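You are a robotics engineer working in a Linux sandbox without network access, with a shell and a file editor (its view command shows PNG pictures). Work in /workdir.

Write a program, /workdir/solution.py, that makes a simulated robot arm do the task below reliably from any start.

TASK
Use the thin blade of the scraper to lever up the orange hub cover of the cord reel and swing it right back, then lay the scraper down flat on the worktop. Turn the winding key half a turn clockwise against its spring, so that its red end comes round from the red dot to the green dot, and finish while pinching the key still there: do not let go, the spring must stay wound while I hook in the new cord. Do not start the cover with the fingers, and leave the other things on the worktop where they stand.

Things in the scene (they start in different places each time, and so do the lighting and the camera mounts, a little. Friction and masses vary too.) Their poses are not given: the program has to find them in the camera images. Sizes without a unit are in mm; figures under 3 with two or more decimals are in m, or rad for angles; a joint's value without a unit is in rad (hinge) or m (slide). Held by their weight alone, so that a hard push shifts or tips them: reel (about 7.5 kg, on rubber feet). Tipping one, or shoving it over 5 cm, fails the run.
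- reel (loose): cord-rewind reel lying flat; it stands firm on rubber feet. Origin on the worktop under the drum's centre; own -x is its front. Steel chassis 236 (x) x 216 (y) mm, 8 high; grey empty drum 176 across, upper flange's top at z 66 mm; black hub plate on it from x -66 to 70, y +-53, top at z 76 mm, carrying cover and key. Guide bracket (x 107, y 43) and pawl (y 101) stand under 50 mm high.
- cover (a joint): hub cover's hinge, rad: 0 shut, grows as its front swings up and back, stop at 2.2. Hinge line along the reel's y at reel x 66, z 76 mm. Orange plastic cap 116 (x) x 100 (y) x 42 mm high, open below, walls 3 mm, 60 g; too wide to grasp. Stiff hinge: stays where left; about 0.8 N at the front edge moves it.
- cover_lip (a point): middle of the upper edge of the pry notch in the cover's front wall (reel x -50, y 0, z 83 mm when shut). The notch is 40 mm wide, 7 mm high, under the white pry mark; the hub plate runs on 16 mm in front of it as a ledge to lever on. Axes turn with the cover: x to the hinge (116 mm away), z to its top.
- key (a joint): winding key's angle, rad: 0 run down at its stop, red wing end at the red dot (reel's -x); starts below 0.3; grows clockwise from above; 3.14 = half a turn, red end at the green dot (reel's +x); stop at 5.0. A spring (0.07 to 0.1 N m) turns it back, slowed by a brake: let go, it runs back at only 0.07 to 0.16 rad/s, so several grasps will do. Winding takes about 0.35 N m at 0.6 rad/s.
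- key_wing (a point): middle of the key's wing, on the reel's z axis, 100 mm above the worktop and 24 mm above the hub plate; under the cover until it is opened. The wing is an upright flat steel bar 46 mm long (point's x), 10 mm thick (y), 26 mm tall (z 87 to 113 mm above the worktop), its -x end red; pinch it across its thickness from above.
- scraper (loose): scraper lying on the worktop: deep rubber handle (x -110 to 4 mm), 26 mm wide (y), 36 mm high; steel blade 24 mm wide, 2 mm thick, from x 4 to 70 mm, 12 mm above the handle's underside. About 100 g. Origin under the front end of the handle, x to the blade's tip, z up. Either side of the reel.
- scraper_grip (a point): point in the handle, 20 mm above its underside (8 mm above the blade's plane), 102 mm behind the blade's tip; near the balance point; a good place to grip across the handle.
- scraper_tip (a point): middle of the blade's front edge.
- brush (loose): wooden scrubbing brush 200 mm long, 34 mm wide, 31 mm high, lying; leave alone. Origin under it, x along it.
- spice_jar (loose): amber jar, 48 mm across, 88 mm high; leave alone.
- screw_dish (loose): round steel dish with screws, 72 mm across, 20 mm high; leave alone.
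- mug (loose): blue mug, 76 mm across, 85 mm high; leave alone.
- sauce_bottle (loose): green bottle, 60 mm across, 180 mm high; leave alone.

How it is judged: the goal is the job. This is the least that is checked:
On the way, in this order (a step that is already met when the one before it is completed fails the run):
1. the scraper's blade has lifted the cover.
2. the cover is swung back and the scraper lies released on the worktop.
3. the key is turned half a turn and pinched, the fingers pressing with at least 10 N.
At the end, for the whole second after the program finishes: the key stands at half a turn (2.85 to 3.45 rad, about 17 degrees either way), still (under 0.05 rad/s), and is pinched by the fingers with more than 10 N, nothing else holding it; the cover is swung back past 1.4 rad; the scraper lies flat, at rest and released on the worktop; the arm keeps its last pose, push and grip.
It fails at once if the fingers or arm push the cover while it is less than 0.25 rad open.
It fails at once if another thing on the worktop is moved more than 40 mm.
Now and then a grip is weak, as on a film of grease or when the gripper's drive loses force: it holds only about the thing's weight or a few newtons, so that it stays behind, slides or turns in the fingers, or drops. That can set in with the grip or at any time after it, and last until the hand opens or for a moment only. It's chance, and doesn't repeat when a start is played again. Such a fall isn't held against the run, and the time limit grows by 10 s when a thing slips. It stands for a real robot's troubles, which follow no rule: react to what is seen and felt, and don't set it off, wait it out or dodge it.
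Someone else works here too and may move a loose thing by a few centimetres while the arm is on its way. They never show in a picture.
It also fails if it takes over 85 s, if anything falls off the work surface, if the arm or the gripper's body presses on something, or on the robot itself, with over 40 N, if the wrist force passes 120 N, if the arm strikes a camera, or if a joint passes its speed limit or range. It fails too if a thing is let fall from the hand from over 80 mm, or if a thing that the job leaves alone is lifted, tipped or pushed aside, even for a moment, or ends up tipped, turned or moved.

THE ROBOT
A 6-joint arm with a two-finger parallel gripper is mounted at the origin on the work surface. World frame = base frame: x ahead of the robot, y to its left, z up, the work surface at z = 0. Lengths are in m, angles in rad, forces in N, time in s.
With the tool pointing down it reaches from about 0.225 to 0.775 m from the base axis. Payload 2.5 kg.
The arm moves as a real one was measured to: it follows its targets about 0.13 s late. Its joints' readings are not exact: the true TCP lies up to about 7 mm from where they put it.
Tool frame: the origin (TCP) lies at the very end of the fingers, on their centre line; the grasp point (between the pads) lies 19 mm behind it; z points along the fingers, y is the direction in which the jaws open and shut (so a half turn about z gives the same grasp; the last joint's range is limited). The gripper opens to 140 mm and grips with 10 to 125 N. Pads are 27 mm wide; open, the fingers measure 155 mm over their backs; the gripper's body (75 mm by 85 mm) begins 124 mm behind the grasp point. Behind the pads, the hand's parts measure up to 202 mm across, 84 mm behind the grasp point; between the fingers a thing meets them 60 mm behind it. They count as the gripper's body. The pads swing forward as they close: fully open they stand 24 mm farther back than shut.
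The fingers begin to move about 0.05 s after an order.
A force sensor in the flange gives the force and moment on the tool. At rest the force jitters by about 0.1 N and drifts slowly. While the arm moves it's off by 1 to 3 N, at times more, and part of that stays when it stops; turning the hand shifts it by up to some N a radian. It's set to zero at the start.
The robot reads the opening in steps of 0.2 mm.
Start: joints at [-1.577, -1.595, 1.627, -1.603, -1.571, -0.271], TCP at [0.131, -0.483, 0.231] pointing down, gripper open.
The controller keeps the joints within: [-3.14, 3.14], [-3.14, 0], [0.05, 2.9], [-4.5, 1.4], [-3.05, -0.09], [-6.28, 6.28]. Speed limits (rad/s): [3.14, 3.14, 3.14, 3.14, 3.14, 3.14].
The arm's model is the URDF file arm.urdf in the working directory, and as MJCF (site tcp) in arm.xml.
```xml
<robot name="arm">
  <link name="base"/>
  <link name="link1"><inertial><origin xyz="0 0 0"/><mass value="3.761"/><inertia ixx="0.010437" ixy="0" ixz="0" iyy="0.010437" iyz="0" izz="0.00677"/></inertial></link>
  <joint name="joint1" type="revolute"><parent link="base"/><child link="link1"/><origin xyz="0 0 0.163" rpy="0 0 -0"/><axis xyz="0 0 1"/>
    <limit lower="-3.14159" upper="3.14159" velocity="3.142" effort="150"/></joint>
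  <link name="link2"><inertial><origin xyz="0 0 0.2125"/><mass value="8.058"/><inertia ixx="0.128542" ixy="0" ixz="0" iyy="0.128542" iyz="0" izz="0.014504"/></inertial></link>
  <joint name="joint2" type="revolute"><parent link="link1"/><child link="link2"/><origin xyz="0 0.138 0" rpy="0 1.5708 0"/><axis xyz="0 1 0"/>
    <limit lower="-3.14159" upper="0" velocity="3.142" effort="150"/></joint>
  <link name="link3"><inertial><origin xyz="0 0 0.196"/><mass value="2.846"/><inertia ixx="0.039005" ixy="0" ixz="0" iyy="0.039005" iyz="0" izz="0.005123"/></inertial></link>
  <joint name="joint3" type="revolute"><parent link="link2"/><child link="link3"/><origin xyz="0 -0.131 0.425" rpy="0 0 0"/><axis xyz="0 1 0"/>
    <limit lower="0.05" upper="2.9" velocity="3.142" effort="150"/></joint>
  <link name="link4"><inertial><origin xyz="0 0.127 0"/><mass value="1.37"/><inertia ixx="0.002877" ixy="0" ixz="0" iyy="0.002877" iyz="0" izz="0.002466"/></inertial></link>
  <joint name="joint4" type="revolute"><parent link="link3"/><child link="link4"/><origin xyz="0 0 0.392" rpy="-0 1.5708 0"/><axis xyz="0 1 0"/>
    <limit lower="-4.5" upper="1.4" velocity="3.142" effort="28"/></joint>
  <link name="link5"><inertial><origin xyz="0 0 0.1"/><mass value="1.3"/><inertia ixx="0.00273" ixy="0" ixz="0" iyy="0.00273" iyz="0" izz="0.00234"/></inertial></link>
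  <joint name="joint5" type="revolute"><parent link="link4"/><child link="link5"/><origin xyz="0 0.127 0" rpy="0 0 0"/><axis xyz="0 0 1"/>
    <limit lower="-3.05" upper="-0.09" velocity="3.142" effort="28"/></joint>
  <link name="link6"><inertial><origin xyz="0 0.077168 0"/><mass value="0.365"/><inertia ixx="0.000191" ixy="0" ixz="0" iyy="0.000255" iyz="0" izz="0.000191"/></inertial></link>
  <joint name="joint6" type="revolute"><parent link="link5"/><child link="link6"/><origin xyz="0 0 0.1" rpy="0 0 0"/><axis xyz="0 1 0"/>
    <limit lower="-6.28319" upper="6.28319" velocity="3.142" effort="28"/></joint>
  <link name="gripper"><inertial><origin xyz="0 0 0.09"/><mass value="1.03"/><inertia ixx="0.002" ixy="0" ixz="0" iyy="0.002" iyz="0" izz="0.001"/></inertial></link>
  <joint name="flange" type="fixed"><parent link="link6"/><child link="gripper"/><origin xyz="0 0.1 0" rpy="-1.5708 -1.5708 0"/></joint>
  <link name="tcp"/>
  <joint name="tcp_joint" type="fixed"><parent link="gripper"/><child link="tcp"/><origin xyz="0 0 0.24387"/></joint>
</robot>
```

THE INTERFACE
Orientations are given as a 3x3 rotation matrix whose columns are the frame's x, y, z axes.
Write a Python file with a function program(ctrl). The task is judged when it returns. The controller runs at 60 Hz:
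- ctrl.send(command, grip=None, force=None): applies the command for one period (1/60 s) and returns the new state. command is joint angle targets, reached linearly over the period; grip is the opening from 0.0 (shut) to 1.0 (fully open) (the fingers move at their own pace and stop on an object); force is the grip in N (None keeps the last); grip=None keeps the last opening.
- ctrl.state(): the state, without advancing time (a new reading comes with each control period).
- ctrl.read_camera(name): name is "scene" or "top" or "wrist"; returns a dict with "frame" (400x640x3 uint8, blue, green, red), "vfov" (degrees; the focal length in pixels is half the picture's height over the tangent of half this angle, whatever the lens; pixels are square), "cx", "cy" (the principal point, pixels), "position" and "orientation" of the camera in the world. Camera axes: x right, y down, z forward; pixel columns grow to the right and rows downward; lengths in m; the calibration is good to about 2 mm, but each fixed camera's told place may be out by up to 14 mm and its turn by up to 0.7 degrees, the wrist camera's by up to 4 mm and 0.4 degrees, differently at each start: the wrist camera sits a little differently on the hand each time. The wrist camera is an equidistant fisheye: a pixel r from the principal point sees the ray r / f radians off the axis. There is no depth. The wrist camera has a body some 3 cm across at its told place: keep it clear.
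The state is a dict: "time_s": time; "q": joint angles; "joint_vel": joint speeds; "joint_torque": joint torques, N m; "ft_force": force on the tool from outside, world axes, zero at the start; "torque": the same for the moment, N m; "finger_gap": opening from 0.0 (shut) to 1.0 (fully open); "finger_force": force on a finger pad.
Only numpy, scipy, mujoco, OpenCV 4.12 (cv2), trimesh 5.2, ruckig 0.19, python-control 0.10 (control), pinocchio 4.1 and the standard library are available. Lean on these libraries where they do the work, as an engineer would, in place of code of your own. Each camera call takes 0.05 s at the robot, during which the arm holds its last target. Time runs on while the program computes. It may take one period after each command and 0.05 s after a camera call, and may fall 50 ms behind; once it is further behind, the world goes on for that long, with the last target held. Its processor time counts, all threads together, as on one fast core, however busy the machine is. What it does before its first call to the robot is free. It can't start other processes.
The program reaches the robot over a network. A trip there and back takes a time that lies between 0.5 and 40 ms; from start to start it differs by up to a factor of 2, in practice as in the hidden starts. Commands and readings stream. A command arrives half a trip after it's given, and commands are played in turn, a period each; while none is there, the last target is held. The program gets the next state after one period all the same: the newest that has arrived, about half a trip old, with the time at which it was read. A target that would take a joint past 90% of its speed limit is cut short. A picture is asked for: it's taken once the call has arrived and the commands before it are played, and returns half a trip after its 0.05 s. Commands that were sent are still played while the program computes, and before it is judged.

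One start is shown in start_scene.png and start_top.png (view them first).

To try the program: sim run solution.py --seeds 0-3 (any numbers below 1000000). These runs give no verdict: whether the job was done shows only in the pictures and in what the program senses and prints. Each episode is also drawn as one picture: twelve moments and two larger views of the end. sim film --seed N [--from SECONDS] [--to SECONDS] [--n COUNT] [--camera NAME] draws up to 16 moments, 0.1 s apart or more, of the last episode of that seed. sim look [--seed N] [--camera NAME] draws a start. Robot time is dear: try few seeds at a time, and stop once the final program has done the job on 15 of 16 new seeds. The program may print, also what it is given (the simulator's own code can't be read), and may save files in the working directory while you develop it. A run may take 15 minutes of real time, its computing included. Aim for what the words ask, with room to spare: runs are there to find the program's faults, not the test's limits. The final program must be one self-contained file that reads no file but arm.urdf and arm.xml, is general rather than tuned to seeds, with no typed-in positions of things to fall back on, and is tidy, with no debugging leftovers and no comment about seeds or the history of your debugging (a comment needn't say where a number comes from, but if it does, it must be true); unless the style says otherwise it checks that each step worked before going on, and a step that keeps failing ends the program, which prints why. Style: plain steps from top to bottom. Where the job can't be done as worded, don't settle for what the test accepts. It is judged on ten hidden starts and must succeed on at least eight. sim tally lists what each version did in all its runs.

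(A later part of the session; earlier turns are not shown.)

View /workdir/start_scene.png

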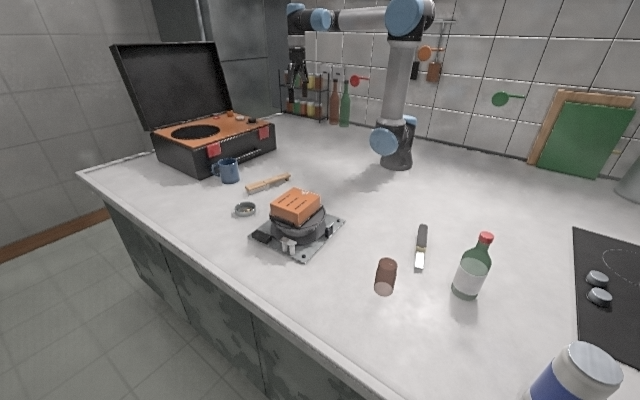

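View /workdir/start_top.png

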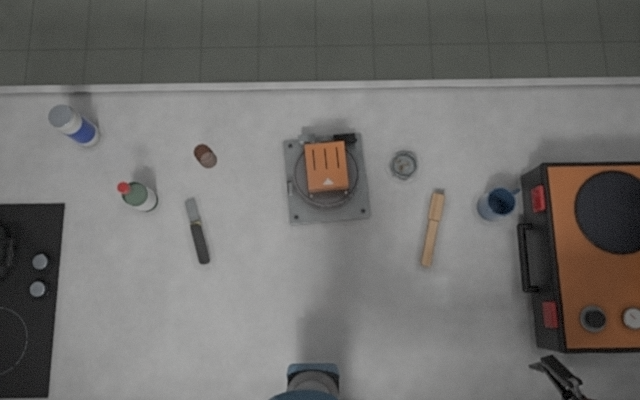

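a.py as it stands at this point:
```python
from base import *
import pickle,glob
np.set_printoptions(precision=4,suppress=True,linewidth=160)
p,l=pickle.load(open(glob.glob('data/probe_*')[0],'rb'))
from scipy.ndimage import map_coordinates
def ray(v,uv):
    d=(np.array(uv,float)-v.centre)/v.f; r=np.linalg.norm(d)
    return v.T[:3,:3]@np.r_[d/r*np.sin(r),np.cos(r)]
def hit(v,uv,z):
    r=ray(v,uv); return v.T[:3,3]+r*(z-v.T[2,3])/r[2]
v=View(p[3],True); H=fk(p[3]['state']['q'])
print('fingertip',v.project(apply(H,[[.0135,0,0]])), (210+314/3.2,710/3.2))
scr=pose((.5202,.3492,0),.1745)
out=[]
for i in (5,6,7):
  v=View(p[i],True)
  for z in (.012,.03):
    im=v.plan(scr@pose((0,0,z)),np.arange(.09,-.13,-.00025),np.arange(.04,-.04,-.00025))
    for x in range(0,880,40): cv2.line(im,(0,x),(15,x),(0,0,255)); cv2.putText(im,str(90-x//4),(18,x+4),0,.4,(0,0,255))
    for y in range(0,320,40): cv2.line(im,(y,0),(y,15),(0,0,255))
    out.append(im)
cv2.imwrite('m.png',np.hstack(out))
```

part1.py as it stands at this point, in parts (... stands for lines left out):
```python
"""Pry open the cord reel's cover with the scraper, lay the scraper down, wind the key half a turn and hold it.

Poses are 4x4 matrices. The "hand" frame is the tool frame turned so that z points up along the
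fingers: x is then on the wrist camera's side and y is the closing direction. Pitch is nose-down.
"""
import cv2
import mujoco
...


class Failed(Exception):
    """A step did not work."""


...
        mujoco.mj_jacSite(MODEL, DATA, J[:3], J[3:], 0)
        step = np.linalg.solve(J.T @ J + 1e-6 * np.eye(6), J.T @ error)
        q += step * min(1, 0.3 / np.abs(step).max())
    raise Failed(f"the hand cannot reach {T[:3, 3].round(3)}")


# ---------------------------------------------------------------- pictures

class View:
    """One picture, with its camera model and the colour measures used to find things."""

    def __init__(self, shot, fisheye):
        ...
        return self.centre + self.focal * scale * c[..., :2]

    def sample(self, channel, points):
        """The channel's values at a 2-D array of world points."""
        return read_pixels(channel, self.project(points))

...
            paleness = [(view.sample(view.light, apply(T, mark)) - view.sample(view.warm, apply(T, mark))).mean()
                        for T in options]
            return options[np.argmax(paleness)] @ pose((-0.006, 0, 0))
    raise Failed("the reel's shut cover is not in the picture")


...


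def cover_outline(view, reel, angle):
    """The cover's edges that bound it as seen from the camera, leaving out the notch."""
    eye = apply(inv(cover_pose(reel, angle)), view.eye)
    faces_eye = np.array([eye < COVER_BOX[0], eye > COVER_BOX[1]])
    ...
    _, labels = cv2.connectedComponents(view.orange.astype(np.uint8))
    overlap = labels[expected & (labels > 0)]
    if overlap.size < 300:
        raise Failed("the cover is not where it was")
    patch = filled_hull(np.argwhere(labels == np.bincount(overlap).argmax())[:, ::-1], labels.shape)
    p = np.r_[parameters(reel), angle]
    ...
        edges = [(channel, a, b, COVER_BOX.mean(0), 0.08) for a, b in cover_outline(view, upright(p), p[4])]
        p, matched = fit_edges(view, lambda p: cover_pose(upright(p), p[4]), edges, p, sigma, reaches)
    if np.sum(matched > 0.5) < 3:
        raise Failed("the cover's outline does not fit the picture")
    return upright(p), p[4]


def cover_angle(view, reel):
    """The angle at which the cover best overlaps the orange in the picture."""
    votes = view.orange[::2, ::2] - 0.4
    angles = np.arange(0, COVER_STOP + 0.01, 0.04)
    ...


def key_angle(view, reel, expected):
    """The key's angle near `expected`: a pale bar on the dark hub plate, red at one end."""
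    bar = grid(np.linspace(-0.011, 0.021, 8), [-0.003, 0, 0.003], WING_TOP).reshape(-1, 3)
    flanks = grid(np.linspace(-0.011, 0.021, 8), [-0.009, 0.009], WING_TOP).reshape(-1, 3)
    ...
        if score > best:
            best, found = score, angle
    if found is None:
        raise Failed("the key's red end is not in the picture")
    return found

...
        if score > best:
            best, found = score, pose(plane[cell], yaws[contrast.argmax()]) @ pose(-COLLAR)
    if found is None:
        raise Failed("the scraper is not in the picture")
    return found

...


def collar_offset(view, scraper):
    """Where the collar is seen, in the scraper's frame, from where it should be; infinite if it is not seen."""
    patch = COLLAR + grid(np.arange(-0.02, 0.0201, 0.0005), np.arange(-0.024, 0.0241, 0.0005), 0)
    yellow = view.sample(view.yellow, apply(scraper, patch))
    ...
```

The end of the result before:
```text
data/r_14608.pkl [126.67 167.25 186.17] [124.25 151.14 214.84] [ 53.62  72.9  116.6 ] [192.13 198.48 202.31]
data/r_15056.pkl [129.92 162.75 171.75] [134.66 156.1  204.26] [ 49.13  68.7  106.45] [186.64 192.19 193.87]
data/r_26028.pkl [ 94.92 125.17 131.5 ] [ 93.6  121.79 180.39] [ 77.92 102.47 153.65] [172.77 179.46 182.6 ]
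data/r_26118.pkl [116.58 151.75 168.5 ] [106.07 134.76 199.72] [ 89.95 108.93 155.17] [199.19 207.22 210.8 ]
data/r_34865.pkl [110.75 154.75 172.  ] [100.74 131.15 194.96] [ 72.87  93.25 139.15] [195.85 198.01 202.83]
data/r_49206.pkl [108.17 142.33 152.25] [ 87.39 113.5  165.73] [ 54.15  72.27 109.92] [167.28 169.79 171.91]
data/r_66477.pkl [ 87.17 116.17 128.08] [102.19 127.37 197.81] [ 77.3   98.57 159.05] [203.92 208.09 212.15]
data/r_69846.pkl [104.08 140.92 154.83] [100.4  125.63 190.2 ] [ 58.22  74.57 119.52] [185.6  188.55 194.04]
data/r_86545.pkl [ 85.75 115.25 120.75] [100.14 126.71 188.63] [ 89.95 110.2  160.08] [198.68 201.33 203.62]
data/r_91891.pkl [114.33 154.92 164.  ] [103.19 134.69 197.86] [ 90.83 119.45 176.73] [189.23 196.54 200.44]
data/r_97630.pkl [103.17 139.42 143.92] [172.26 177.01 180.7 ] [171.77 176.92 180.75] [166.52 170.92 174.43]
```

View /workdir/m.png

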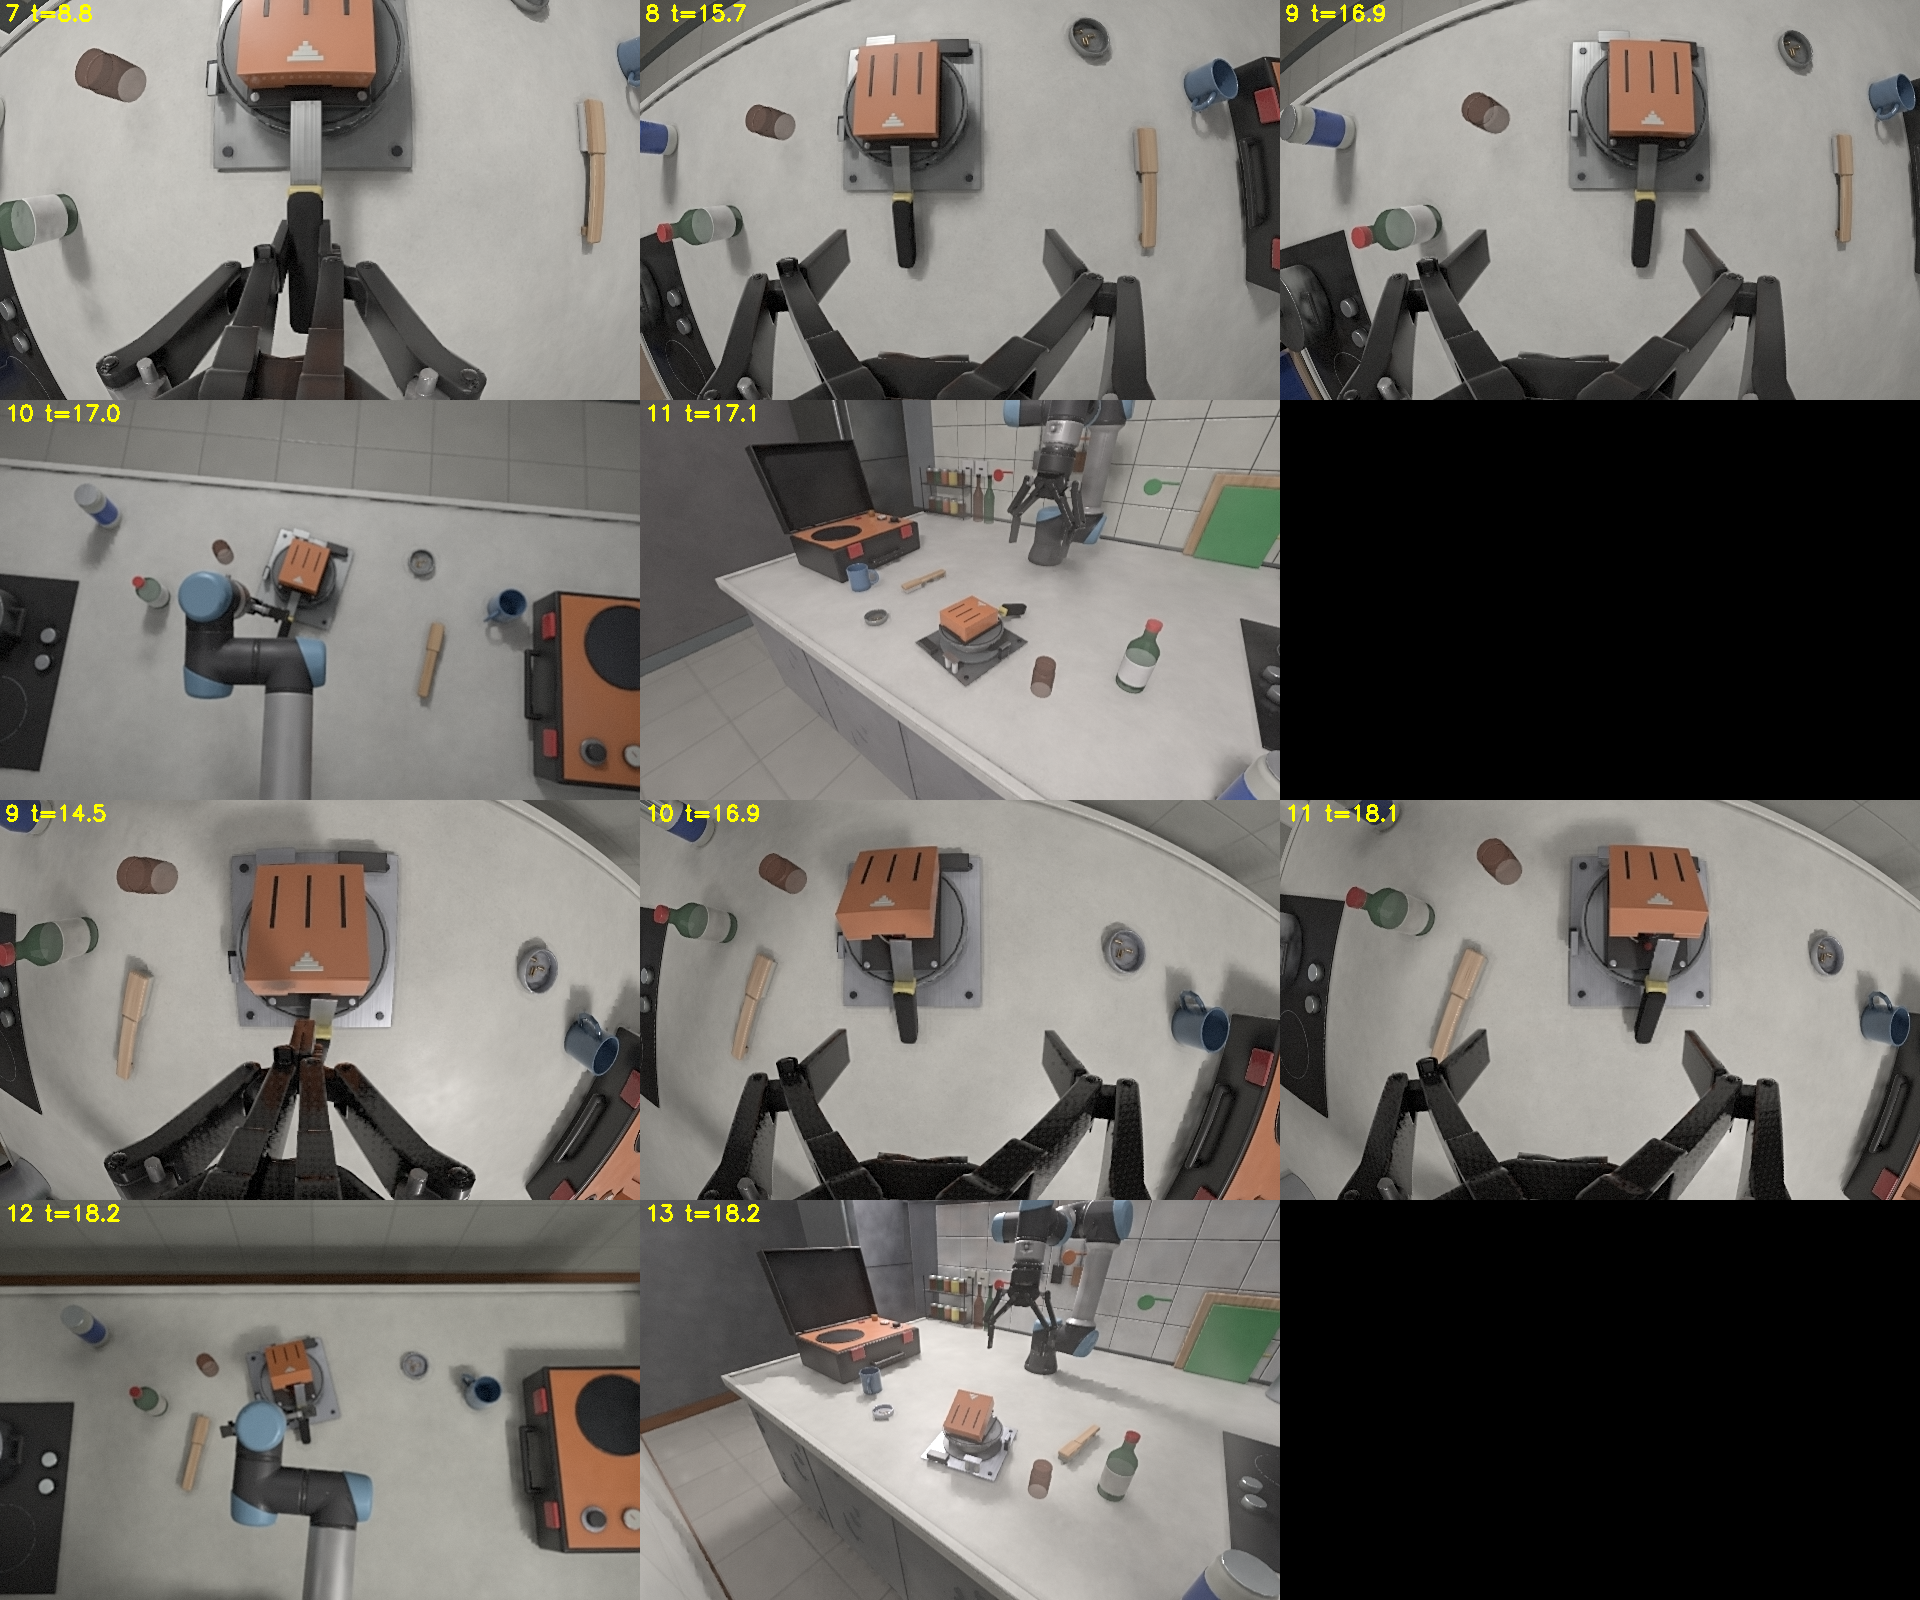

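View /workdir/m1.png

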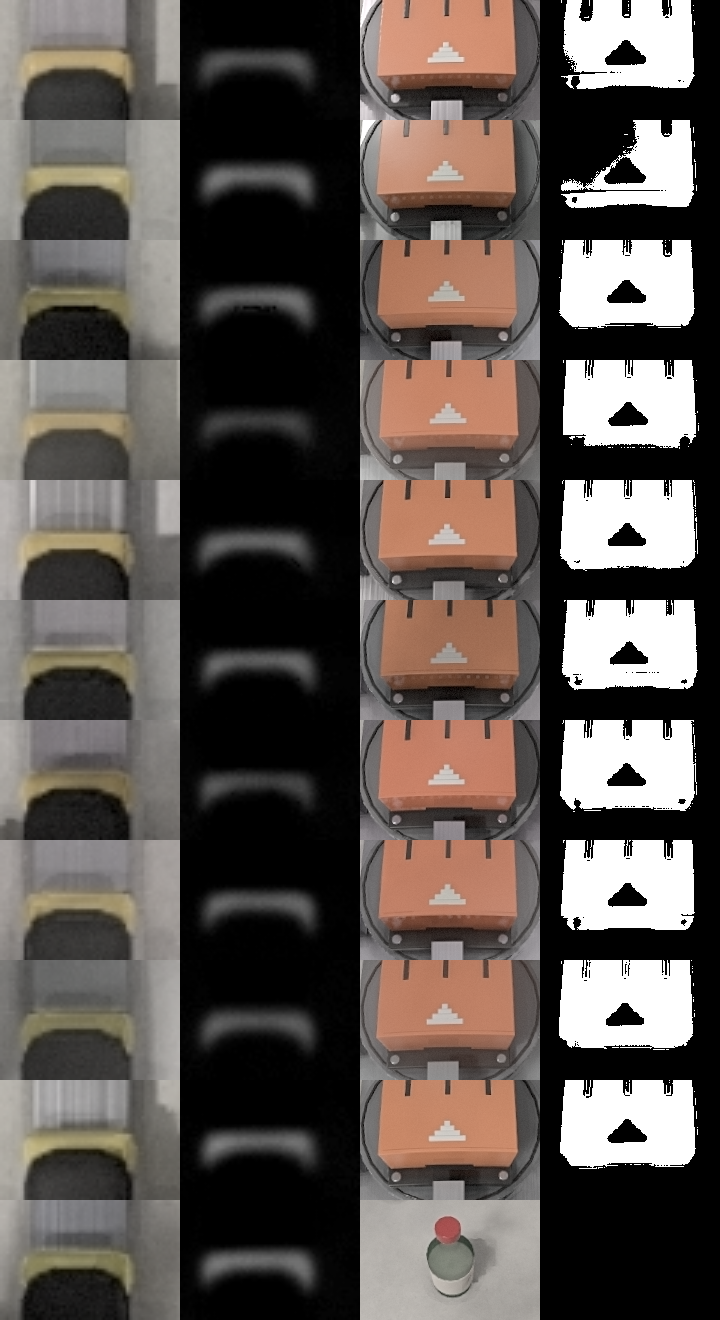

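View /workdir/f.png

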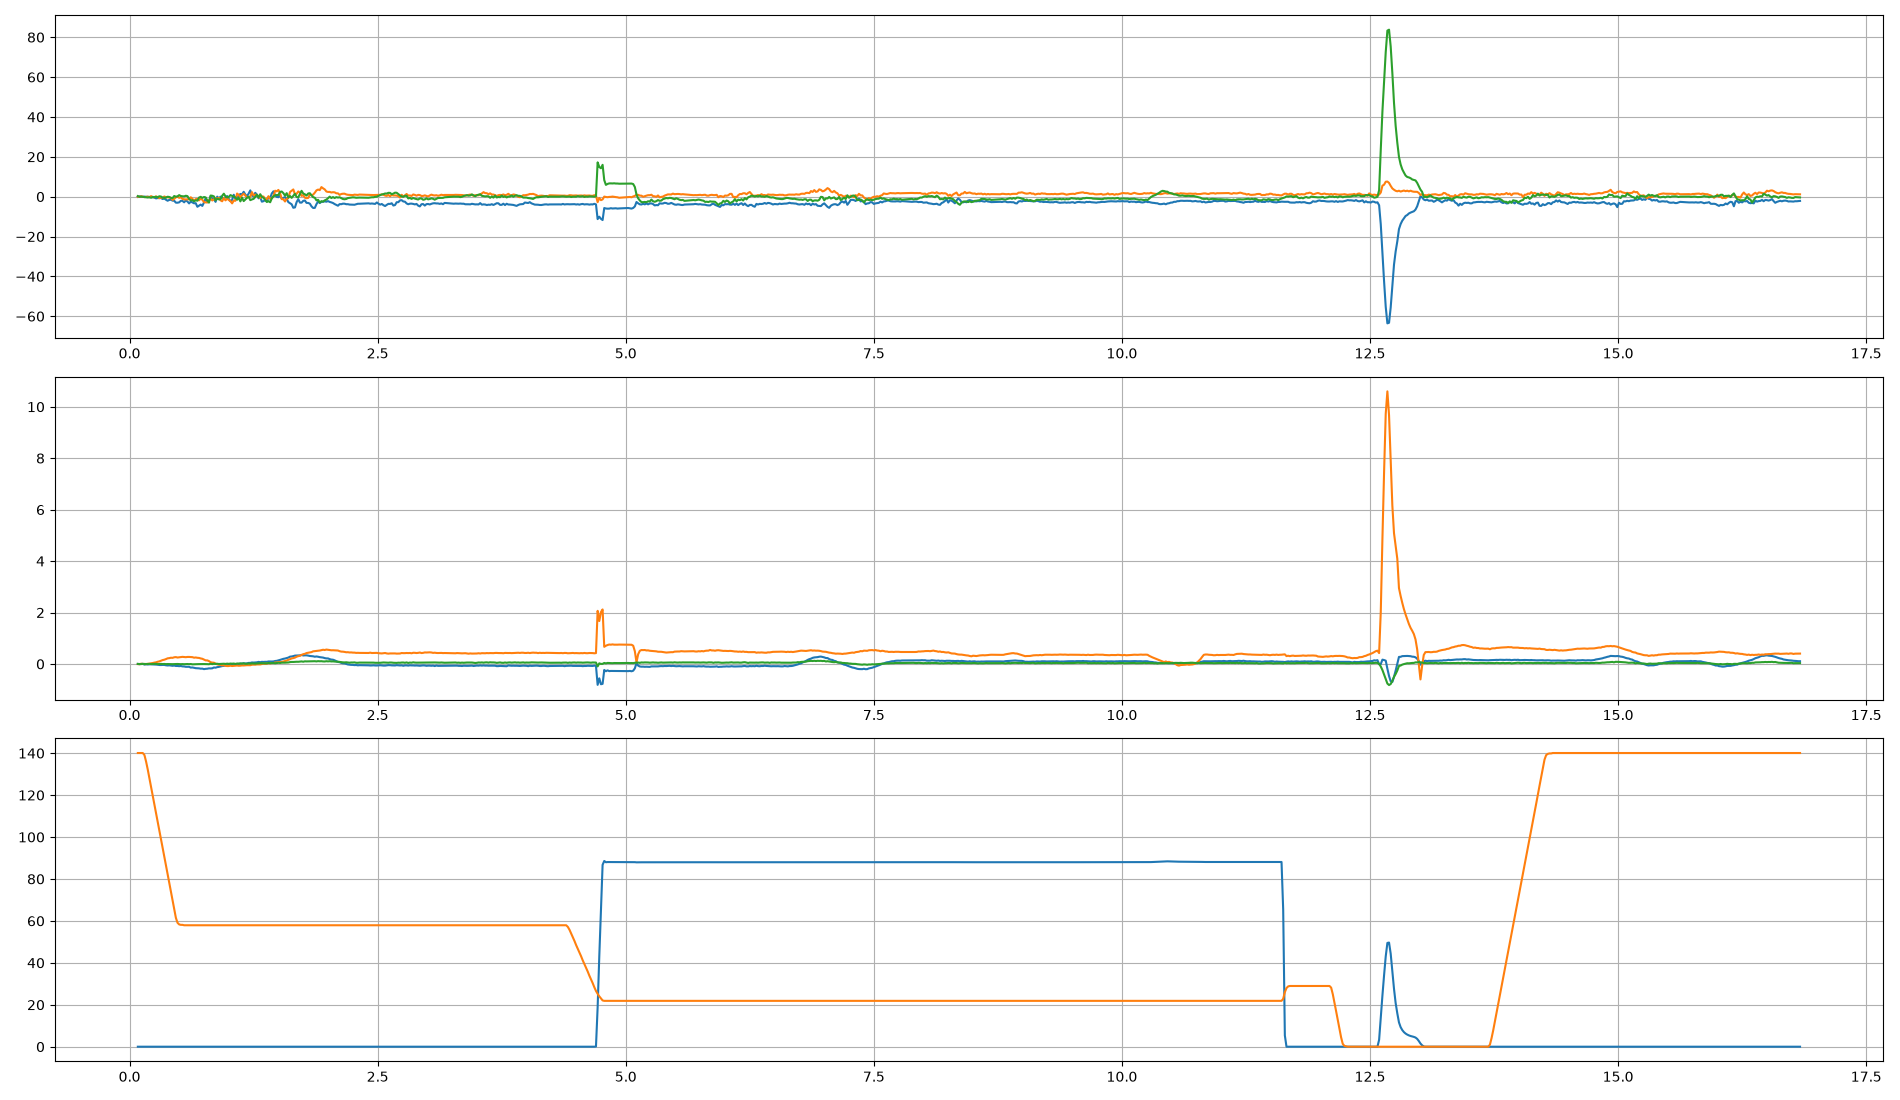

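```bash
cd /workdir; cat > part1.py <<'E'
"""Pry open the cord reel's cover with the scraper, lay the scraper down, wind the key half a turn and hold it.

Lengths are in m and poses are 4x4 matrices. The "hand" frame is the tool frame turned so that z points up
along the fingers; its x is on the wrist camera's side. A positive pitch is nose-down.
"""
from collections import namedtuple

import cv2
import mujoco
import numpy as np
from numpy.linalg import inv, norm
from ruckig import InputParameter, Ruckig, Synchronization, Trajectory
from scipy.interpolate import PchipInterpolator
from scipy.optimize import least_squares

cv2.setNumThreads(1)
MODEL = mujoco.MjModel.from_xml_path("arm.xml")
DATA = mujoco.MjData(MODEL)
DT = 1 / 60
STROKE = 0.140
FLANGE_TO_PADS = 0.235
TRIES = 4

# The reel, in its own frame; the cover, in a frame on its hinge.
CHASSIS_HALF = np.array([0.118, 0.108])
PLATE_Z = 0.076
LEDGE_X = -0.059
HINGE = np.array([0.066, 0, PLATE_Z])
COVER_BOX = np.array([[-0.116, -0.05, 0], [0, 0.05, 0.042]])
COVER_CORNERS = np.array([COVER_BOX[sides, range(3)] for sides in np.ndindex(2, 2, 2)])
COVER_STOP = 2.2
WING_TOP = 0.113

# The scraper, in its own frame. The handle's ends and its section (width, height) are as they show in pictures.
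TIP = np.array([0.070, 0, 0.012])
COLLAR = np.array([0.0005, 0, 0.033])
HANDLE_ENDS = (-0.1068, -0.0005)
UPRIGHT, ON_ITS_SIDE = (0.0251, 0.036), (0.036, 0.0251)
HANDLE_ROUNDING = 0.006

# How the scraper and the key are held.
GRIP_POINT = np.array([-0.034, 0, 0.010])
GRIP_TILT = -0.2  # a hand leaning back sees the notch better and reaches farther
SCRAPER_OPENING, SCRAPER_FORCE = 0.060, 90
KEY_OPENING, KEY_FORCE = 0.045, 60
PINCH_Z = 0.093
WINDING_SPEED = 0.6

# The way of the blade's tip: station, angle about the hinge, distance from the hinge, pitch of the blade.
# It tips up to lever the lip, keeps outside the key, then goes deep enough to push on the cover's ceiling.
ENTRY_PITCH = 0.05
SWING = np.array([[0.00, 0.03, 0.104, ENTRY_PITCH],
                  [0.25, 0.11, 0.105, -0.22],
                  [0.55, 0.40, 0.105, -0.08],
                  [0.85, 0.70, 0.100, 0.12],
                  [1.15, 1.00, 0.093, 0.20],
                  [1.55, 1.40, 0.090, 0.25],
                  [2.05, 1.90, 0.095, 0.25],
                  [2.83, 2.68, 0.100, 0.25]])
SWING_CURVE = PchipInterpolator(SWING[:, 0], SWING[:, 1:])
SWING_CHECKS = [(0.65, 0.25), (1.55, 0.8), (2.68, 1.95)]  # station, least angle of the cover there


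class Failed(Exception):
    """A step did not work."""


# ---------------------------------------------------------------- geometry

def pose(xyz=(0, 0, 0), yaw=0.0, pitch=0.0):
    c, s, cp, sp = np.cos(yaw), np.sin(yaw), np.cos(pitch), np.sin(pitch)
    return np.array([[c * cp, -s, c * sp, xyz[0]],
                     [s * cp, c, s * sp, xyz[1]],
                     [-sp, 0, cp, xyz[2]],
                     [0, 0, 0, 1.0]])


def above(T, height):
    return pose((0, 0, height)) @ T


def apply(T, points):
    return np.asarray(points) @ T[:3, :3].T + T[:3, 3]


def yaw_of(T):
    return np.arctan2(T[1, 0], T[0, 0])


def pitch_of(T):
    return -np.arcsin(T[2, 0])


def wrap(angle):
    return (angle + np.pi) % (2 * np.pi) - np.pi


def rotvec(A, B):
    """The rotation, in world axes, that takes pose A's orientation to pose B's."""
    quat, out = np.zeros(4), np.zeros(3)
    mujoco.mju_mat2Quat(quat, (B[:3, :3] @ A[:3, :3].T).ravel())
    mujoco.mju_quat2Vel(out, quat, 1)
    return out


def between(A, B, u):
    T = np.eye(4)
    T[:3, :3] = cv2.Rodrigues(u * rotvec(A, B))[0] @ A[:3, :3]
    T[:3, 3] = A[:3, 3] + u * (B[:3, 3] - A[:3, 3])
    return T


def grid(xs, ys, z):
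    return np.stack(np.meshgrid(xs, ys, [z], indexing="ij"), -1)[:, :, 0]


def fk(q):
    DATA.qpos[:] = q
    mujoco.mj_kinematics(MODEL, DATA)
    T = np.eye(4)
    T[:3, :3] = DATA.site_xmat[0].reshape(3, 3) * [1, -1, -1]
    T[:3, 3] = DATA.site_xpos[0]
    return T


def ik(T, q):
    q, J = np.array(q), np.zeros((6, 6))
    for _ in range(80):
        now = fk(q)
        error = np.r_[T[:3, 3] - now[:3, 3], rotvec(now, T)]
        if np.abs(error).max() < 1e-5:
            if np.all((q > MODEL.jnt_range[:, 0] + 0.05) & (q < MODEL.jnt_range[:, 1] - 0.05)):
                return q
            break
        mujoco.mj_comPos(MODEL, DATA)
        mujoco.mj_jacSite(MODEL, DATA, J[:3], J[3:], 0)
        step = np.linalg.solve(J.T @ J + 1e-6 * np.eye(6), J.T @ error)
        q += step * min(1, 0.3 / np.abs(step).max())
    raise Failed(f"the hand cannot reach {T[:3, 3].round(3)}")


# ---------------------------------------------------------------- pictures

class View:
    """One picture, with its camera model and the colour measures used to find things."""

    def __init__(self, shot, fisheye):
        frame = shot["frame"]
        self.fisheye = fisheye
        self.focal = frame.shape[0] / 2 / np.tan(np.radians(shot["vfov"]) / 2)
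        self.centre = np.array([shot["cx"], shot["cy"]])
        self.eye, self.axes = np.array(shot["position"]), np.array(shot["orientation"])
        # Balance colour and exposure on the pale grey worktop, which fills most of every picture.
        sample = frame[::8, ::8].reshape(-1, 3).astype(np.float32)
        brightness = sample.sum(1)
        low, high = np.percentile(brightness, [55, 85])
        worktop = np.median(sample[(brightness >= low) & (brightness <= high)], axis=0)
        blue, green, red = cv2.split(frame.astype(np.float32) / worktop)
        self.light = (blue + green + red) / 3
        self.dark = -np.sqrt(self.light)
        self.warm = red - blue
        self.yellow = np.minimum(green - blue - 0.8 * np.maximum(red - green, 0), self.warm)
        self.red = red - np.maximum(green, blue) - np.abs(green - blue)
        self.orange = ((self.warm > 0.19) & (red - green > green - blue) & (green - blue > 0.025)).astype(np.float32)

    def project(self, points):
        c = (np.asarray(points) - self.eye) @ self.axes
        r = norm(c[..., :2], axis=-1, keepdims=True) + 1e-12
        scale = np.arctan2(r, c[..., 2:]) / r if self.fisheye else 1 / c[..., 2:]
        return self.centre + self.focal * scale * c[..., :2]

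    def sample(self, channel, points):
        """The channel's values at a 2-D array of world points."""
        return read_pixels(channel, self.project(points))


def read_pixels(channel, pixels):
    return cv2.remap(channel, pixels.astype(np.float32), None, cv2.INTER_LINEAR)


def filled_hull(pixels, shape):
    return cv2.fillConvexPoly(np.zeros(shape, np.uint8), cv2.convexHull(np.round(pixels).astype(np.int32)), 1) > 0


# A model's straight edge from a to b; in the view, the channel is higher on the side of the point `inside`.
Edge = namedtuple("Edge", "view channel a b inside")


def trace_edge(edge, T, reach):
    """Search across the edge: its model points, their normals, the pixels found, and which of them are distinct."""
    view, run = edge.view, np.subtract(edge.b, edge.a)
    points = edge.a + np.linspace(0, 1, 12)[:, None] * run
    pixels = view.project(apply(T, points))
    tangent = view.project(apply(T, points + 0.01 * run)) - pixels
    normal = tangent[:, ::-1] * [1, -1] / norm(tangent, axis=1, keepdims=True)
    normal *= np.sign(np.sum(normal * (pixels - view.project(apply(T, edge.inside))), 1, keepdims=True))
    offsets = np.arange(-reach - 1, reach + 1.01, 0.25)
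    lines = pixels[:, None] + offsets[:, None] * normal[:, None]
    profile = cv2.GaussianBlur(read_pixels(edge.channel, lines), (9, 1), 2)
    in_frame = np.all((lines > 3) & (lines < np.array(view.light.shape[::-1]) - 4), axis=2)
    step = (profile[:, :-8] - profile[:, 8:]) * in_frame[:, 4:-4]
    return points, normal, pixels + offsets[4 + step.argmax(1), None] * normal, step.max(1) > 0.035


def fit_edges(place, edges, start, sigma, reaches):
    """Adjust `start` until the edges, posed by place(parameters), lie on those in the pictures.

    `sigma` says how far each parameter is expected to move, `reaches` how many pixels each round searches.
    Returns the parameters and, for each edge, the share of it that was matched.
    """
    start, sigma, shift = np.array(start, float), np.array(sigma), np.zeros(len(start))
    for reach in reaches:
        points, normals, found, seen = map(np.array, zip(*[trace_edge(edge, place(start + shift * sigma), reach)
                                                           for edge in edges]))

        def misses(x):
            world = apply(place(start + x * sigma), points)
            return np.sum(([edge.view.project(part) for edge, part in zip(edges, world)] - found) * normals, 2)

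        def cost(x):
            miss = misses(x)[seen] / (0.25 * reach)
            return np.r_[np.sign(miss) * np.sqrt(np.log1p(miss ** 2)), x]

        shift = least_squares(cost, shift, xtol=1e-3, ftol=1e-3, max_nfev=15).x
    return start + shift * sigma, (seen & (np.abs(misses(shift)) < 1.5)).mean(1)


def spot_reel(view):
    """The reel's rough pose from its shut cover: an orange rectangle with a white mark at the front."""
    cell, top = 0.002, PLATE_Z + COVER_BOX[1, 2]
    xs, ys = np.arange(0.2, 0.9, cell), np.arange(-0.5, 0.5, cell)
    mask = (view.sample(view.orange, grid(xs, ys, top)) > 0.5).astype(np.uint8)
    mask = cv2.morphologyEx(mask, cv2.MORPH_CLOSE, np.ones((5, 5)))
    for contour in cv2.findContours(mask, cv2.RETR_EXTERNAL, cv2.CHAIN_APPROX_SIMPLE)[0]:
        (col, row), size, degrees = cv2.minAreaRect(contour)
        if 0.10 < max(size) * cell < 0.155 and 0.085 < min(size) * cell < 0.13:
            centre = (xs[0] + row * cell, ys[0] + col * cell, 0)
            options = [pose(centre, k * np.pi / 2 - np.radians(degrees)) for k in range(4)]
            mark = grid(np.arange(-0.044, -0.025, cell), np.arange(-0.01, 0.011, cell), top)
            whiteness = [view.sample(view.light - view.warm, apply(T, mark)).mean() for T in options]
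            return options[np.argmax(whiteness)] @ pose((-0.006, 0, 0))
    raise Failed("the reel's shut cover is not in the picture")


def cover_pose(reel, angle):
    return reel @ pose(HINGE, pitch=angle)


def cover_outline(view, reel, angle):
    """The cover's edges that bound it as seen from the camera, leaving out the notch."""
    eye = apply(inv(cover_pose(reel, angle)), view.eye)
    faces_eye = np.array([eye < COVER_BOX[0], eye > COVER_BOX[1]])
    for axis, side_j, side_k in np.ndindex(3, 2, 2):
        j, k = (axis + 1) % 3, (axis + 2) % 3
        if faces_eye[side_j, j] != faces_eye[side_k, k]:
            a, b = COVER_BOX.copy()
            a[j] = b[j] = COVER_BOX[side_j, j]
            a[k] = b[k] = COVER_BOX[side_k, k]
            notched = axis == 1 and side_j == side_k == 0
            for u, v in [(0.03, 0.27), (0.73, 0.97)] if notched else [(0.06, 0.94)]:
                yield a + u * (b - a), a + v * (b - a)


def fit_cover(view, reel, angle, sigma):
    """Refine the reel's x, y, z, yaw and the cover's angle: on the nearest orange patch, then on its exact edges."""
    expected = filled_hull(view.project(apply(cover_pose(reel, angle), COVER_CORNERS)), view.orange.shape)
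    _, labels = cv2.connectedComponents(cv2.morphologyEx(view.orange.astype(np.uint8), cv2.MORPH_OPEN, np.ones((5, 5))))
    overlap = labels[expected & (labels > 0)]
    if overlap.size < 300:
        raise Failed("the cover is not where it was")
    patch = filled_hull(np.argwhere(labels == np.bincount(overlap).argmax())[:, ::-1], labels.shape)
    p = np.r_[reel[:3, 3], yaw_of(reel), angle]
    for channel, reaches in [(patch.astype(np.float32), (70, 40, 15)), (view.warm, (8, 4, 3))]:
        outline = cover_outline(view, pose(p[:3], p[3]), p[4])
        edges = [Edge(view, channel, a, b, COVER_BOX.mean(0)) for a, b in outline]
        p, matched = fit_edges(lambda p: cover_pose(pose(p[:3], p[3]), p[4]), edges, p, sigma, reaches)
    if np.sum(matched > 0.3) < 3:
        raise Failed("the cover's outline does not fit the picture")
    return pose(p[:3], p[3]), p[4]


def cover_angle(view, reel):
    """The angle at which the cover best overlaps the orange in the picture."""
    votes = view.orange[::2, ::2] - 0.4
    angles = np.arange(0, COVER_STOP + 0.01, 0.04)
    outlines = [view.project(apply(cover_pose(reel, angle), COVER_CORNERS)) / 2 for angle in angles]
    return angles[np.argmax([votes[filled_hull(outline, votes.shape)].sum() for outline in outlines])]


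def key_angle(view, reel, expected):
    """The key's angle near `expected`: a pale bar on the dark hub plate, red at one end."""
    bar = grid(np.linspace(-0.011, 0.021, 8), [-0.003, 0, 0.003], WING_TOP).reshape(-1, 3)
    flanks = grid(np.linspace(-0.011, 0.021, 8), [-0.009, 0.009], WING_TOP).reshape(-1, 3)
    end = grid([-0.021, -0.017], [-0.003, 0, 0.003], WING_TOP).reshape(-1, 3)
    shifts = grid(*[np.arange(-0.009, 0.0091, 0.0015)] * 2, 0).reshape(-1, 1, 3)
    best, found = 0, None
    for angle in expected + np.arange(-1.0, 0.61, 0.04):
        wing = reel @ pose(yaw=-angle)
        redness, pale, dark = [view.sample(channel, apply(wing, points) + shifts).mean(1)
                               for channel, points in [(view.red, end), (view.light, bar), (view.light, flanks)]]
        score = np.max((pale - dark + redness) * (redness > 0.05))
        if score > best:
            best, found = score, angle
    if found is None:
        raise Failed("the key's red end is not in the picture")
    return found


def spot_scraper(view, frame, reach):
    """The scraper's rough pose on the frame's xy plane: a yellow collar with a dark bar behind it."""
    span = np.arange(-reach, reach, 0.002)
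    plane = grid(span, span, COLLAR[2])
    yellow = cv2.GaussianBlur(view.sample(view.yellow, apply(frame, plane)), (0, 0), 2)
    peaks = np.argwhere((yellow == cv2.dilate(yellow, np.ones((9, 9)))) & (yellow > 0.01))
    yaws = np.arange(-np.pi, np.pi, np.pi / 45)
    probes = grid(np.linspace(-0.095, -0.015, 10), [-0.03, -0.007, 0, 0.007, 0.03], 0).reshape(-1, 3)
    fan = np.array([apply(pose(yaw=yaw), probes) for yaw in yaws])
    best, found = 0.05, None
    for cell in sorted(map(tuple, peaks), key=lambda cell: -yellow[cell])[:40]:
        level = np.log(view.sample(view.light, apply(frame, plane[cell] + fan)) + 0.05).reshape(len(yaws), 10, 5)
        core = level[:, :, 1:4].mean(2)
        contrast = np.minimum(level[:, :, 0].mean(1), level[:, :, 4].mean(1)) - core.mean(1) - core.std(1) / 2
        score = contrast.max() * min(1, yellow[cell] / 0.08)
        if score > best:
            best, found = score, frame @ pose(plane[cell], yaws[contrast.argmax()]) @ pose(-COLLAR)
    if found is None:
        raise Failed("the scraper is not in the picture")
    return found


def handle_outline(view, scraper, section):
    """The two sides and two ends of the rounded handle, as seen from the camera."""
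    half = np.array([0, *section]) / 2
    middle = np.array([np.mean(HANDLE_ENDS), 0, half[2]])
    sight = apply(inv(scraper), view.eye) - middle
    across = np.array([0, sight[2], -sight[1]]) / norm(sight[1:])
    side = np.tanh(10 * across) * (half - HANDLE_ROUNDING) + HANDLE_ROUNDING * across
    side[2] = max(side[2], -half[2] + HANDLE_ROUNDING)
    length, width = np.array([0.04, 0, 0]), np.array([0, 0.005, 0])
    ends = [np.array([x, 0, section[1] - 0.001]) for x in HANDLE_ENDS]
    lines = [(middle + s * side - length, middle + s * side + length) for s in (-1, 1)]
    return [Edge(view, view.dark, a, b, middle) for a, b in lines + [(end - width, end + width) for end in ends]]


def fit_scraper(views, guess, section, height_sigma=0.004, pitch_sigma=1e-6, reaches=(8, 4, 2)):
    """Refine the loose scraper's pose on its handle's outline. Returns it and the share of the outline matched."""
    edges = [edge for view in views for edge in handle_outline(view, guess, section)]
    p, matched = fit_edges(lambda p: pose(p[:3], *p[3:]), edges, np.r_[guess[:3, 3], yaw_of(guess), pitch_of(guess)],
                           (0.02, 0.02, height_sigma, 0.2, pitch_sigma), reaches)
    return pose(p[:3], *p[3:]), matched.mean()


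def locate_fallen_scraper(views, frame):
    """The pose and the section of a scraper that may lean on something or lie on its side, from two views."""
    rough = [spot_scraper(view, frame, 0.3) for view in views]
    rays = [apply(T, COLLAR) - view.eye for T, view in zip(rough, views)]
    lengths = np.linalg.lstsq(np.c_[rays[0], -rays[1]], views[1].eye - views[0].eye, rcond=None)[0]
    collar = views[0].eye + lengths[0] * rays[0]
    yaw = yaw_of(rough[0] + rough[1])
    fits = [(*fit_scraper(views, pose(collar, yaw, pitch) @ pose(-COLLAR), section, 0.02, 0.3, (12, 6, 3, 2)), section)
            for section in (UPRIGHT, ON_ITS_SIDE) for pitch in (-0.5, 0, 0.5)]
    dbg("fits", [(round(m, 2), round(pitch_of(T), 2), round(T[2, 3], 3)) for T, m, _ in fits])
    scraper, matched, section = max(fits, key=lambda fit: fit[1])
    if matched < 0.45:
        raise Failed("the scraper's outline does not fit the pictures")
    return scraper, section


def collar_offset(view, scraper):
    """Where the collar is seen, in the scraper's frame, from where it should be; infinite if it is not seen."""
    patch = COLLAR + grid(np.arange(-0.02, 0.0201, 0.0005), np.arange(-0.024, 0.0241, 0.0005), 0)
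    yellow = view.sample(view.yellow, apply(scraper, patch))
    peak = np.percentile(yellow, 99)
    return patch[yellow > 0.5 * peak].mean(0) - COLLAR if peak > 0.04 else np.full(3, np.inf)


def fit_blade(view, scraper):
    """Refine the held scraper's pose on its blade's end, if that stands out against the dark hub plate."""
    x, z, middle = TIP[0], TIP[2] + 0.001, TIP - [0.01, 0, 0]
    edges = [Edge(view, view.light, (x, -0.01, z), (x, 0.01, z), middle)]
    edges += [Edge(view, view.light, (x - 0.015, y, z), (x - 0.002, y, z), middle) for y in (-0.012, 0.012)]
    p, matched = fit_edges(lambda p: scraper @ pose((*p, 0)), edges, (0, 0), (0.004, 0.004), (6, 3))
    return scraper @ pose((*p, 0)) if matched.min() > 0.7 else scraper


def choose_parking(view, reel, scraper):
    """A place for the scraper between the reel and the robot, where it and the way to it are barest."""
    detail = np.abs(cv2.GaussianBlur(view.light, (0, 0), 1) - cv2.GaussianBlur(view.light, (0, 0), 4))
    footprint = grid(np.arange(-0.13, 0.09, 0.005), np.arange(-0.035, 0.036, 0.005), 0.01)

    def clutter(place):
        points = np.vstack([apply(between(scraper, place, u), footprint) for u in np.linspace(0.25, 1, 8)])
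        return np.mean(view.sample(detail, points) > 0.06)

    bearing = np.arctan2(reel[1, 3], reel[0, 3])
    return min([pose((*reel[:2, 3], 0), bearing + turn) @ pose((-0.25, 0, 0)) for turn in (0, -0.3, 0.3, -0.6, 0.6)],
               key=lambda place: round(clutter(place), 2))

E
cat > t5.py <<'E'
import part1
from part1 import *
import pickle,glob,time
part1.dbg=print
np.set_printoptions(precision=4,suppress=True,linewidth=160)
def par(T): return np.r_[T[:3,3],yaw_of(T),pitch_of(T)]
for f in sorted(glob.glob('data/r_*')):
    p,l,n=pickle.load(open(f,'rb')); V=[View(c,c['name']=='wrist') for c in p]
    reel=spot_reel(V[0]); s=spot_scraper(V[0],pose((.5,0,0)),.5)
    print(f,par(reel),par(s),par(choose_parking(V[0],reel,s)))
    for i in (1,2,3):
        s,m=fit_scraper([V[i]],spot_scraper(V[i],s,.12),UPRIGHT); print('  s',par(s),round(m,2))
    if '97630' not in f:
      for i in (6,7):
        reel,a=fit_cover(V[i],reel,0,(.03,.03,.008,.2,.01)); print('  r',par(reel))
    if len(p)>=15 and '26118' not in f: print('  ang',[round(cover_angle(V[i],reel),2) for i in (7,8,9,10,12,len(p)-1)],par(fit_cover(V[12 if len(p)==15 else 13],reel,2.2,(.03,.03,.002,.2,.005))[0]),key_angle(V[-2],reel,0),key_angle(V[-1],reel,np.pi))
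    if p[-1]['name']=='scene':
        t=time.time();T,sec=locate_fallen_scraper(V[-4:-2],pose((*V[-3].eye[:2],0)));print(par(T),sec,time.time()-t)
E
python3 t5.py
```

```text
data/r_14608.pkl [ 0.6365 -0.0469  0.      0.0768 -0.    ] [ 0.5215  0.2781  0.     -0.2094 -0.    ] [ 0.3872 -0.0285  0.     -0.0735 -0.    ]
  s [ 0.52    0.3184  0.0079 -0.2648  0.    ] 0.88
  s [ 0.5203  0.3188  0.0078 -0.2696 -0.    ] 1.0
  s [ 0.5207  0.3192  0.0083 -0.2638 -0.    ] 0.98
  r [ 0.6376 -0.0389  0.0075  0.0704  0.    ]
  r [ 0.6382 -0.0388  0.0074  0.0728  0.    ]
  ang [np.float64(0.04), np.float64(0.4), np.float64(1.0), np.float64(2.12), np.float64(2.2), np.float64(2.2)] [ 0.6388 -0.0396  0.0073  0.0738  0.    ] 8.881784197001252e-16 2.901592653589794
data/r_15056.pkl [ 0.6712  0.0537  0.     -0.2111 -0.    ] [ 0.5315  0.3119  0.      0.2094 -0.    ] [ 0.422   0.0338  0.      0.0799 -0.    ]
  s [0.5366 0.3222 0.0084 0.2631 0.    ] 1.0
  s [ 0.5371  0.3229  0.008   0.2659 -0.    ] 1.0
  s [ 0.5375  0.3233  0.0074  0.2667 -0.    ] 1.0
  r [ 0.6761  0.0552  0.0079 -0.2114  0.    ]
  r [ 0.6766  0.0555  0.0073 -0.211   0.    ]
fits [(np.float64(1.0), np.float64(-0.33), np.float64(0.042)), (np.float64(1.0), np.float64(-0.33), np.float64(0.042)), (np.float64(0.69), np.float64(0.53), np.float64(-0.018)), (np.float64(0.52), np.float64(-0.45), np.float64(0.032)), (np.float64(0.75), np.float64(-0.21), np.float64(0.018)), (np.float64(0.61), np.float64(0.72), np.float64(0.013))]
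[ 0.5594  0.0803  0.0421 -0.2246 -0.3338] (0.0251, 0.036) 0.36618542671203613
data/r_26028.pkl [ 0.6511  0.0587  0.      0.2326 -0.    ] [ 0.5355 -0.332   0.     -0.0698 -0.    ] [ 0.4021  0.0363  0.      0.09   -0.    ]
  s [ 0.5484 -0.3226  0.0088 -0.1021  0.    ] 1.0
  s [ 0.5491 -0.323   0.0071 -0.1136 -0.    ] 1.0
  s [ 0.5496 -0.3228  0.0072 -0.1119 -0.    ] 0.83
  r [0.6536 0.0661 0.008  0.2334 0.    ]
  r [0.6543 0.0668 0.0072 0.2344 0.    ]
fits [(np.float64(0.97), np.float64(-0.77), np.float64(0.085)), (np.float64(0.97), np.float64(-0.77), np.float64(0.085)), (np.float64(0.7), np.float64(-0.82), np.float64(0.089)), (np.float64(0.7), np.float64(-0.72), np.float64(0.068)), (np.float64(0.5), np.float64(-0.6), np.float64(0.066)), (np.float64(0.43), np.float64(0.11), np.float64(0.054))]
[ 0.5891  0.0392  0.0851  0.1272 -0.765 ] (0.0251, 0.036) 0.2822282314300537
data/r_26118.pkl [ 0.7009 -0.0234  0.      0.2311 -0.    ] [ 0.5316 -0.2803  0.      0.5585 -0.    ] [ 0.4511 -0.015   0.     -0.0333 -0.    ]
  s [ 0.5126 -0.3113  0.0107  0.34    0.    ] 1.0
  s [ 0.511  -0.3115  0.0089  0.3397 -0.    ] 1.0
  s [ 0.5107 -0.3118  0.0074  0.3395 -0.    ] 0.9
  r [ 0.6936 -0.0338  0.0086  0.2268  0.    ]
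  r [ 0.6938 -0.0335  0.0078  0.2271  0.    ]
data/r_34865.pkl [ 0.6578 -0.0266  0.     -0.3218 -0.    ] [ 0.4975  0.3341  0.     -0.2793 -0.    ] [ 0.408  -0.0165  0.     -0.0404 -0.    ]
  s [ 0.51    0.3257  0.0058 -0.3541  0.    ] 1.0
  s [ 0.5104  0.3259  0.0056 -0.359  -0.    ] 1.0
  s [ 0.5106  0.3259  0.0056 -0.3628 -0.    ] 0.98
  r [ 0.6483 -0.0312  0.0064 -0.3259  0.    ]
  r [ 0.6484 -0.0307  0.0063 -0.322   0.    ]
  ang [np.float64(0.08), np.float64(0.4), np.float64(1.0), np.float64(2.12), np.float64(2.2), np.float64(2.2)] [ 0.6475 -0.0319  0.0059 -0.3202  0.    ] -0.03999999999999915 3.141592653589794
data/r_49206.pkl [ 0.6651 -0.0243  0.     -0.0997 -0.    ] [ 0.5455 -0.308   0.      0.     -0.    ] [ 0.4153 -0.0152  0.     -0.0365 -0.    ]
  s [ 0.549  -0.3204  0.0097 -0.1314  0.    ] 1.0
  s [ 0.5494 -0.3201  0.0089 -0.1259 -0.    ] 1.0
  s [ 0.5499 -0.3207  0.0091 -0.143  -0.    ] 0.96
  r [ 0.6689 -0.0246  0.0093 -0.0924  0.    ]
  r [ 0.6696 -0.0246  0.0092 -0.091   0.    ]
  ang [np.float64(0.08), np.float64(0.4), np.float64(1.0), np.float64(2.12), np.float64(2.2), np.float64(2.2)] [ 0.6697 -0.0262  0.0089 -0.0894  0.    ] 8.881784197001252e-16 3.221592653589794
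data/r_66477.pkl [ 0.6824  0.0397  0.     -0.1767 -0.    ] [ 0.4695 -0.3199  0.     -0.2094 -0.    ] [ 0.4328  0.0252  0.      0.0581 -0.    ]
  s [ 0.4778 -0.3392  0.0056 -0.364  -0.    ] 1.0
  s [ 0.4782 -0.3397  0.0054 -0.3641 -0.    ] 1.0
  s [ 0.4784 -0.3395  0.0045 -0.3617 -0.    ] 1.0
  r [ 0.692   0.0391  0.0072 -0.1682  0.    ]
  r [ 0.6925  0.0393  0.0064 -0.1695  0.    ]
  ang [np.float64(0.04), np.float64(0.4), np.float64(1.0), np.float64(2.12), np.float64(2.2), np.float64(2.2)] [ 0.6916  0.0386  0.0057 -0.1681  0.    ] -0.03999999999999915 3.221592653589794
data/r_69846.pkl [ 0.6835  0.0025  0.     -0.343  -0.    ] [ 0.5275  0.3182  0.     -0.3491 -0.    ] [ 0.4335  0.0016  0.      0.0037 -0.    ]
  s [ 0.5449  0.3273  0.0052 -0.2506  0.    ] 1.0
  s [ 0.5459  0.3274  0.0049 -0.2487 -0.    ] 1.0
  s [ 0.5459  0.3271  0.0041 -0.2505 -0.    ] 1.0
  r [ 0.7004  0.      0.0046 -0.322   0.    ]
  r [ 0.7005 -0.0001  0.0045 -0.3225  0.    ]
  ang [np.float64(0.04), np.float64(0.44), np.float64(1.0), np.float64(2.08), np.float64(2.2), np.float64(2.2)] [ 0.6994 -0.0017  0.0029 -0.3268  0.    ] 0.040000000000000924 3.221592653589794
data/r_86545.pkl [ 0.6532  0.0784  0.      0.373  -0.    ] [ 0.4995  0.2941  0.     -0.2094 -0.    ] [ 0.405   0.0486  0.      0.1194 -0.    ]
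  s [ 0.5172  0.2939  0.0097 -0.0684  0.    ] 1.0
  s [ 0.5172  0.2942  0.0073 -0.0614 -0.    ] 1.0
  s [ 0.5173  0.2937  0.0067 -0.0687 -0.    ] 0.85
  r [0.6652 0.0638 0.007  0.3672 0.    ]
  r [0.6655 0.0638 0.0062 0.3676 0.    ]
  ang [np.float64(0.04), np.float64(0.4), np.float64(0.96), np.float64(2.12), np.float64(2.2), np.float64(2.2)] [0.6659 0.0627 0.0071 0.3684 0.    ] 8.881784197001252e-16 3.141592653589794
data/r_91891.pkl [ 0.6774 -0.0345  0.     -0.4002 -0.    ] [ 0.5175  0.3439  0.      0.1396 -0.    ] [ 0.4277 -0.0218  0.     -0.0509 -0.    ]
  s [0.5156 0.3539 0.0092 0.1904 0.    ] 1.0
  s [ 0.5159  0.3541  0.0078  0.195  -0.    ] 1.0
  s [ 0.5162  0.3537  0.0071  0.1845 -0.    ] 0.98
  r [ 0.6752 -0.0339  0.008  -0.3849  0.    ]
  r [ 0.6752 -0.0338  0.0086 -0.3806  0.    ]
  ang [np.float64(0.04), np.float64(0.4), np.float64(1.0), np.float64(2.08), np.float64(2.2), np.float64(2.2)] [ 0.6748 -0.0346  0.0081 -0.3832  0.    ] 8.881784197001252e-16 3.261592653589794
data/r_97630.pkl [ 0.6878 -0.0364  0.     -0.2783 -0.    ] [ 0.4995  0.3519  0.      0.2094 -0.    ] [ 0.4381 -0.0232  0.     -0.0528 -0.    ]
  s [0.506  0.3586 0.0044 0.2785 0.    ] 1.0
  s [ 0.5064  0.3589  0.0041  0.2809 -0.    ] 1.0
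  s [ 0.5063  0.3589  0.0038  0.2815 -0.    ] 1.0
fits [(np.float64(1.0), np.float64(0.02), np.float64(0.0)), (np.float64(1.0), np.float64(0.02), np.float64(0.001)), (np.float64(1.0), np.float64(0.03), np.float64(-0.001)), (np.float64(0.74), np.float64(0.04), np.float64(0.006)), (np.float64(0.74), np.float64(0.05), np.float64(0.005)), (np.float64(0.74), np.float64(0.06), np.float64(0.004))]
[0.504  0.3606 0.0004 0.2898 0.0177] (0.0251, 0.036) 0.305894136428833
```

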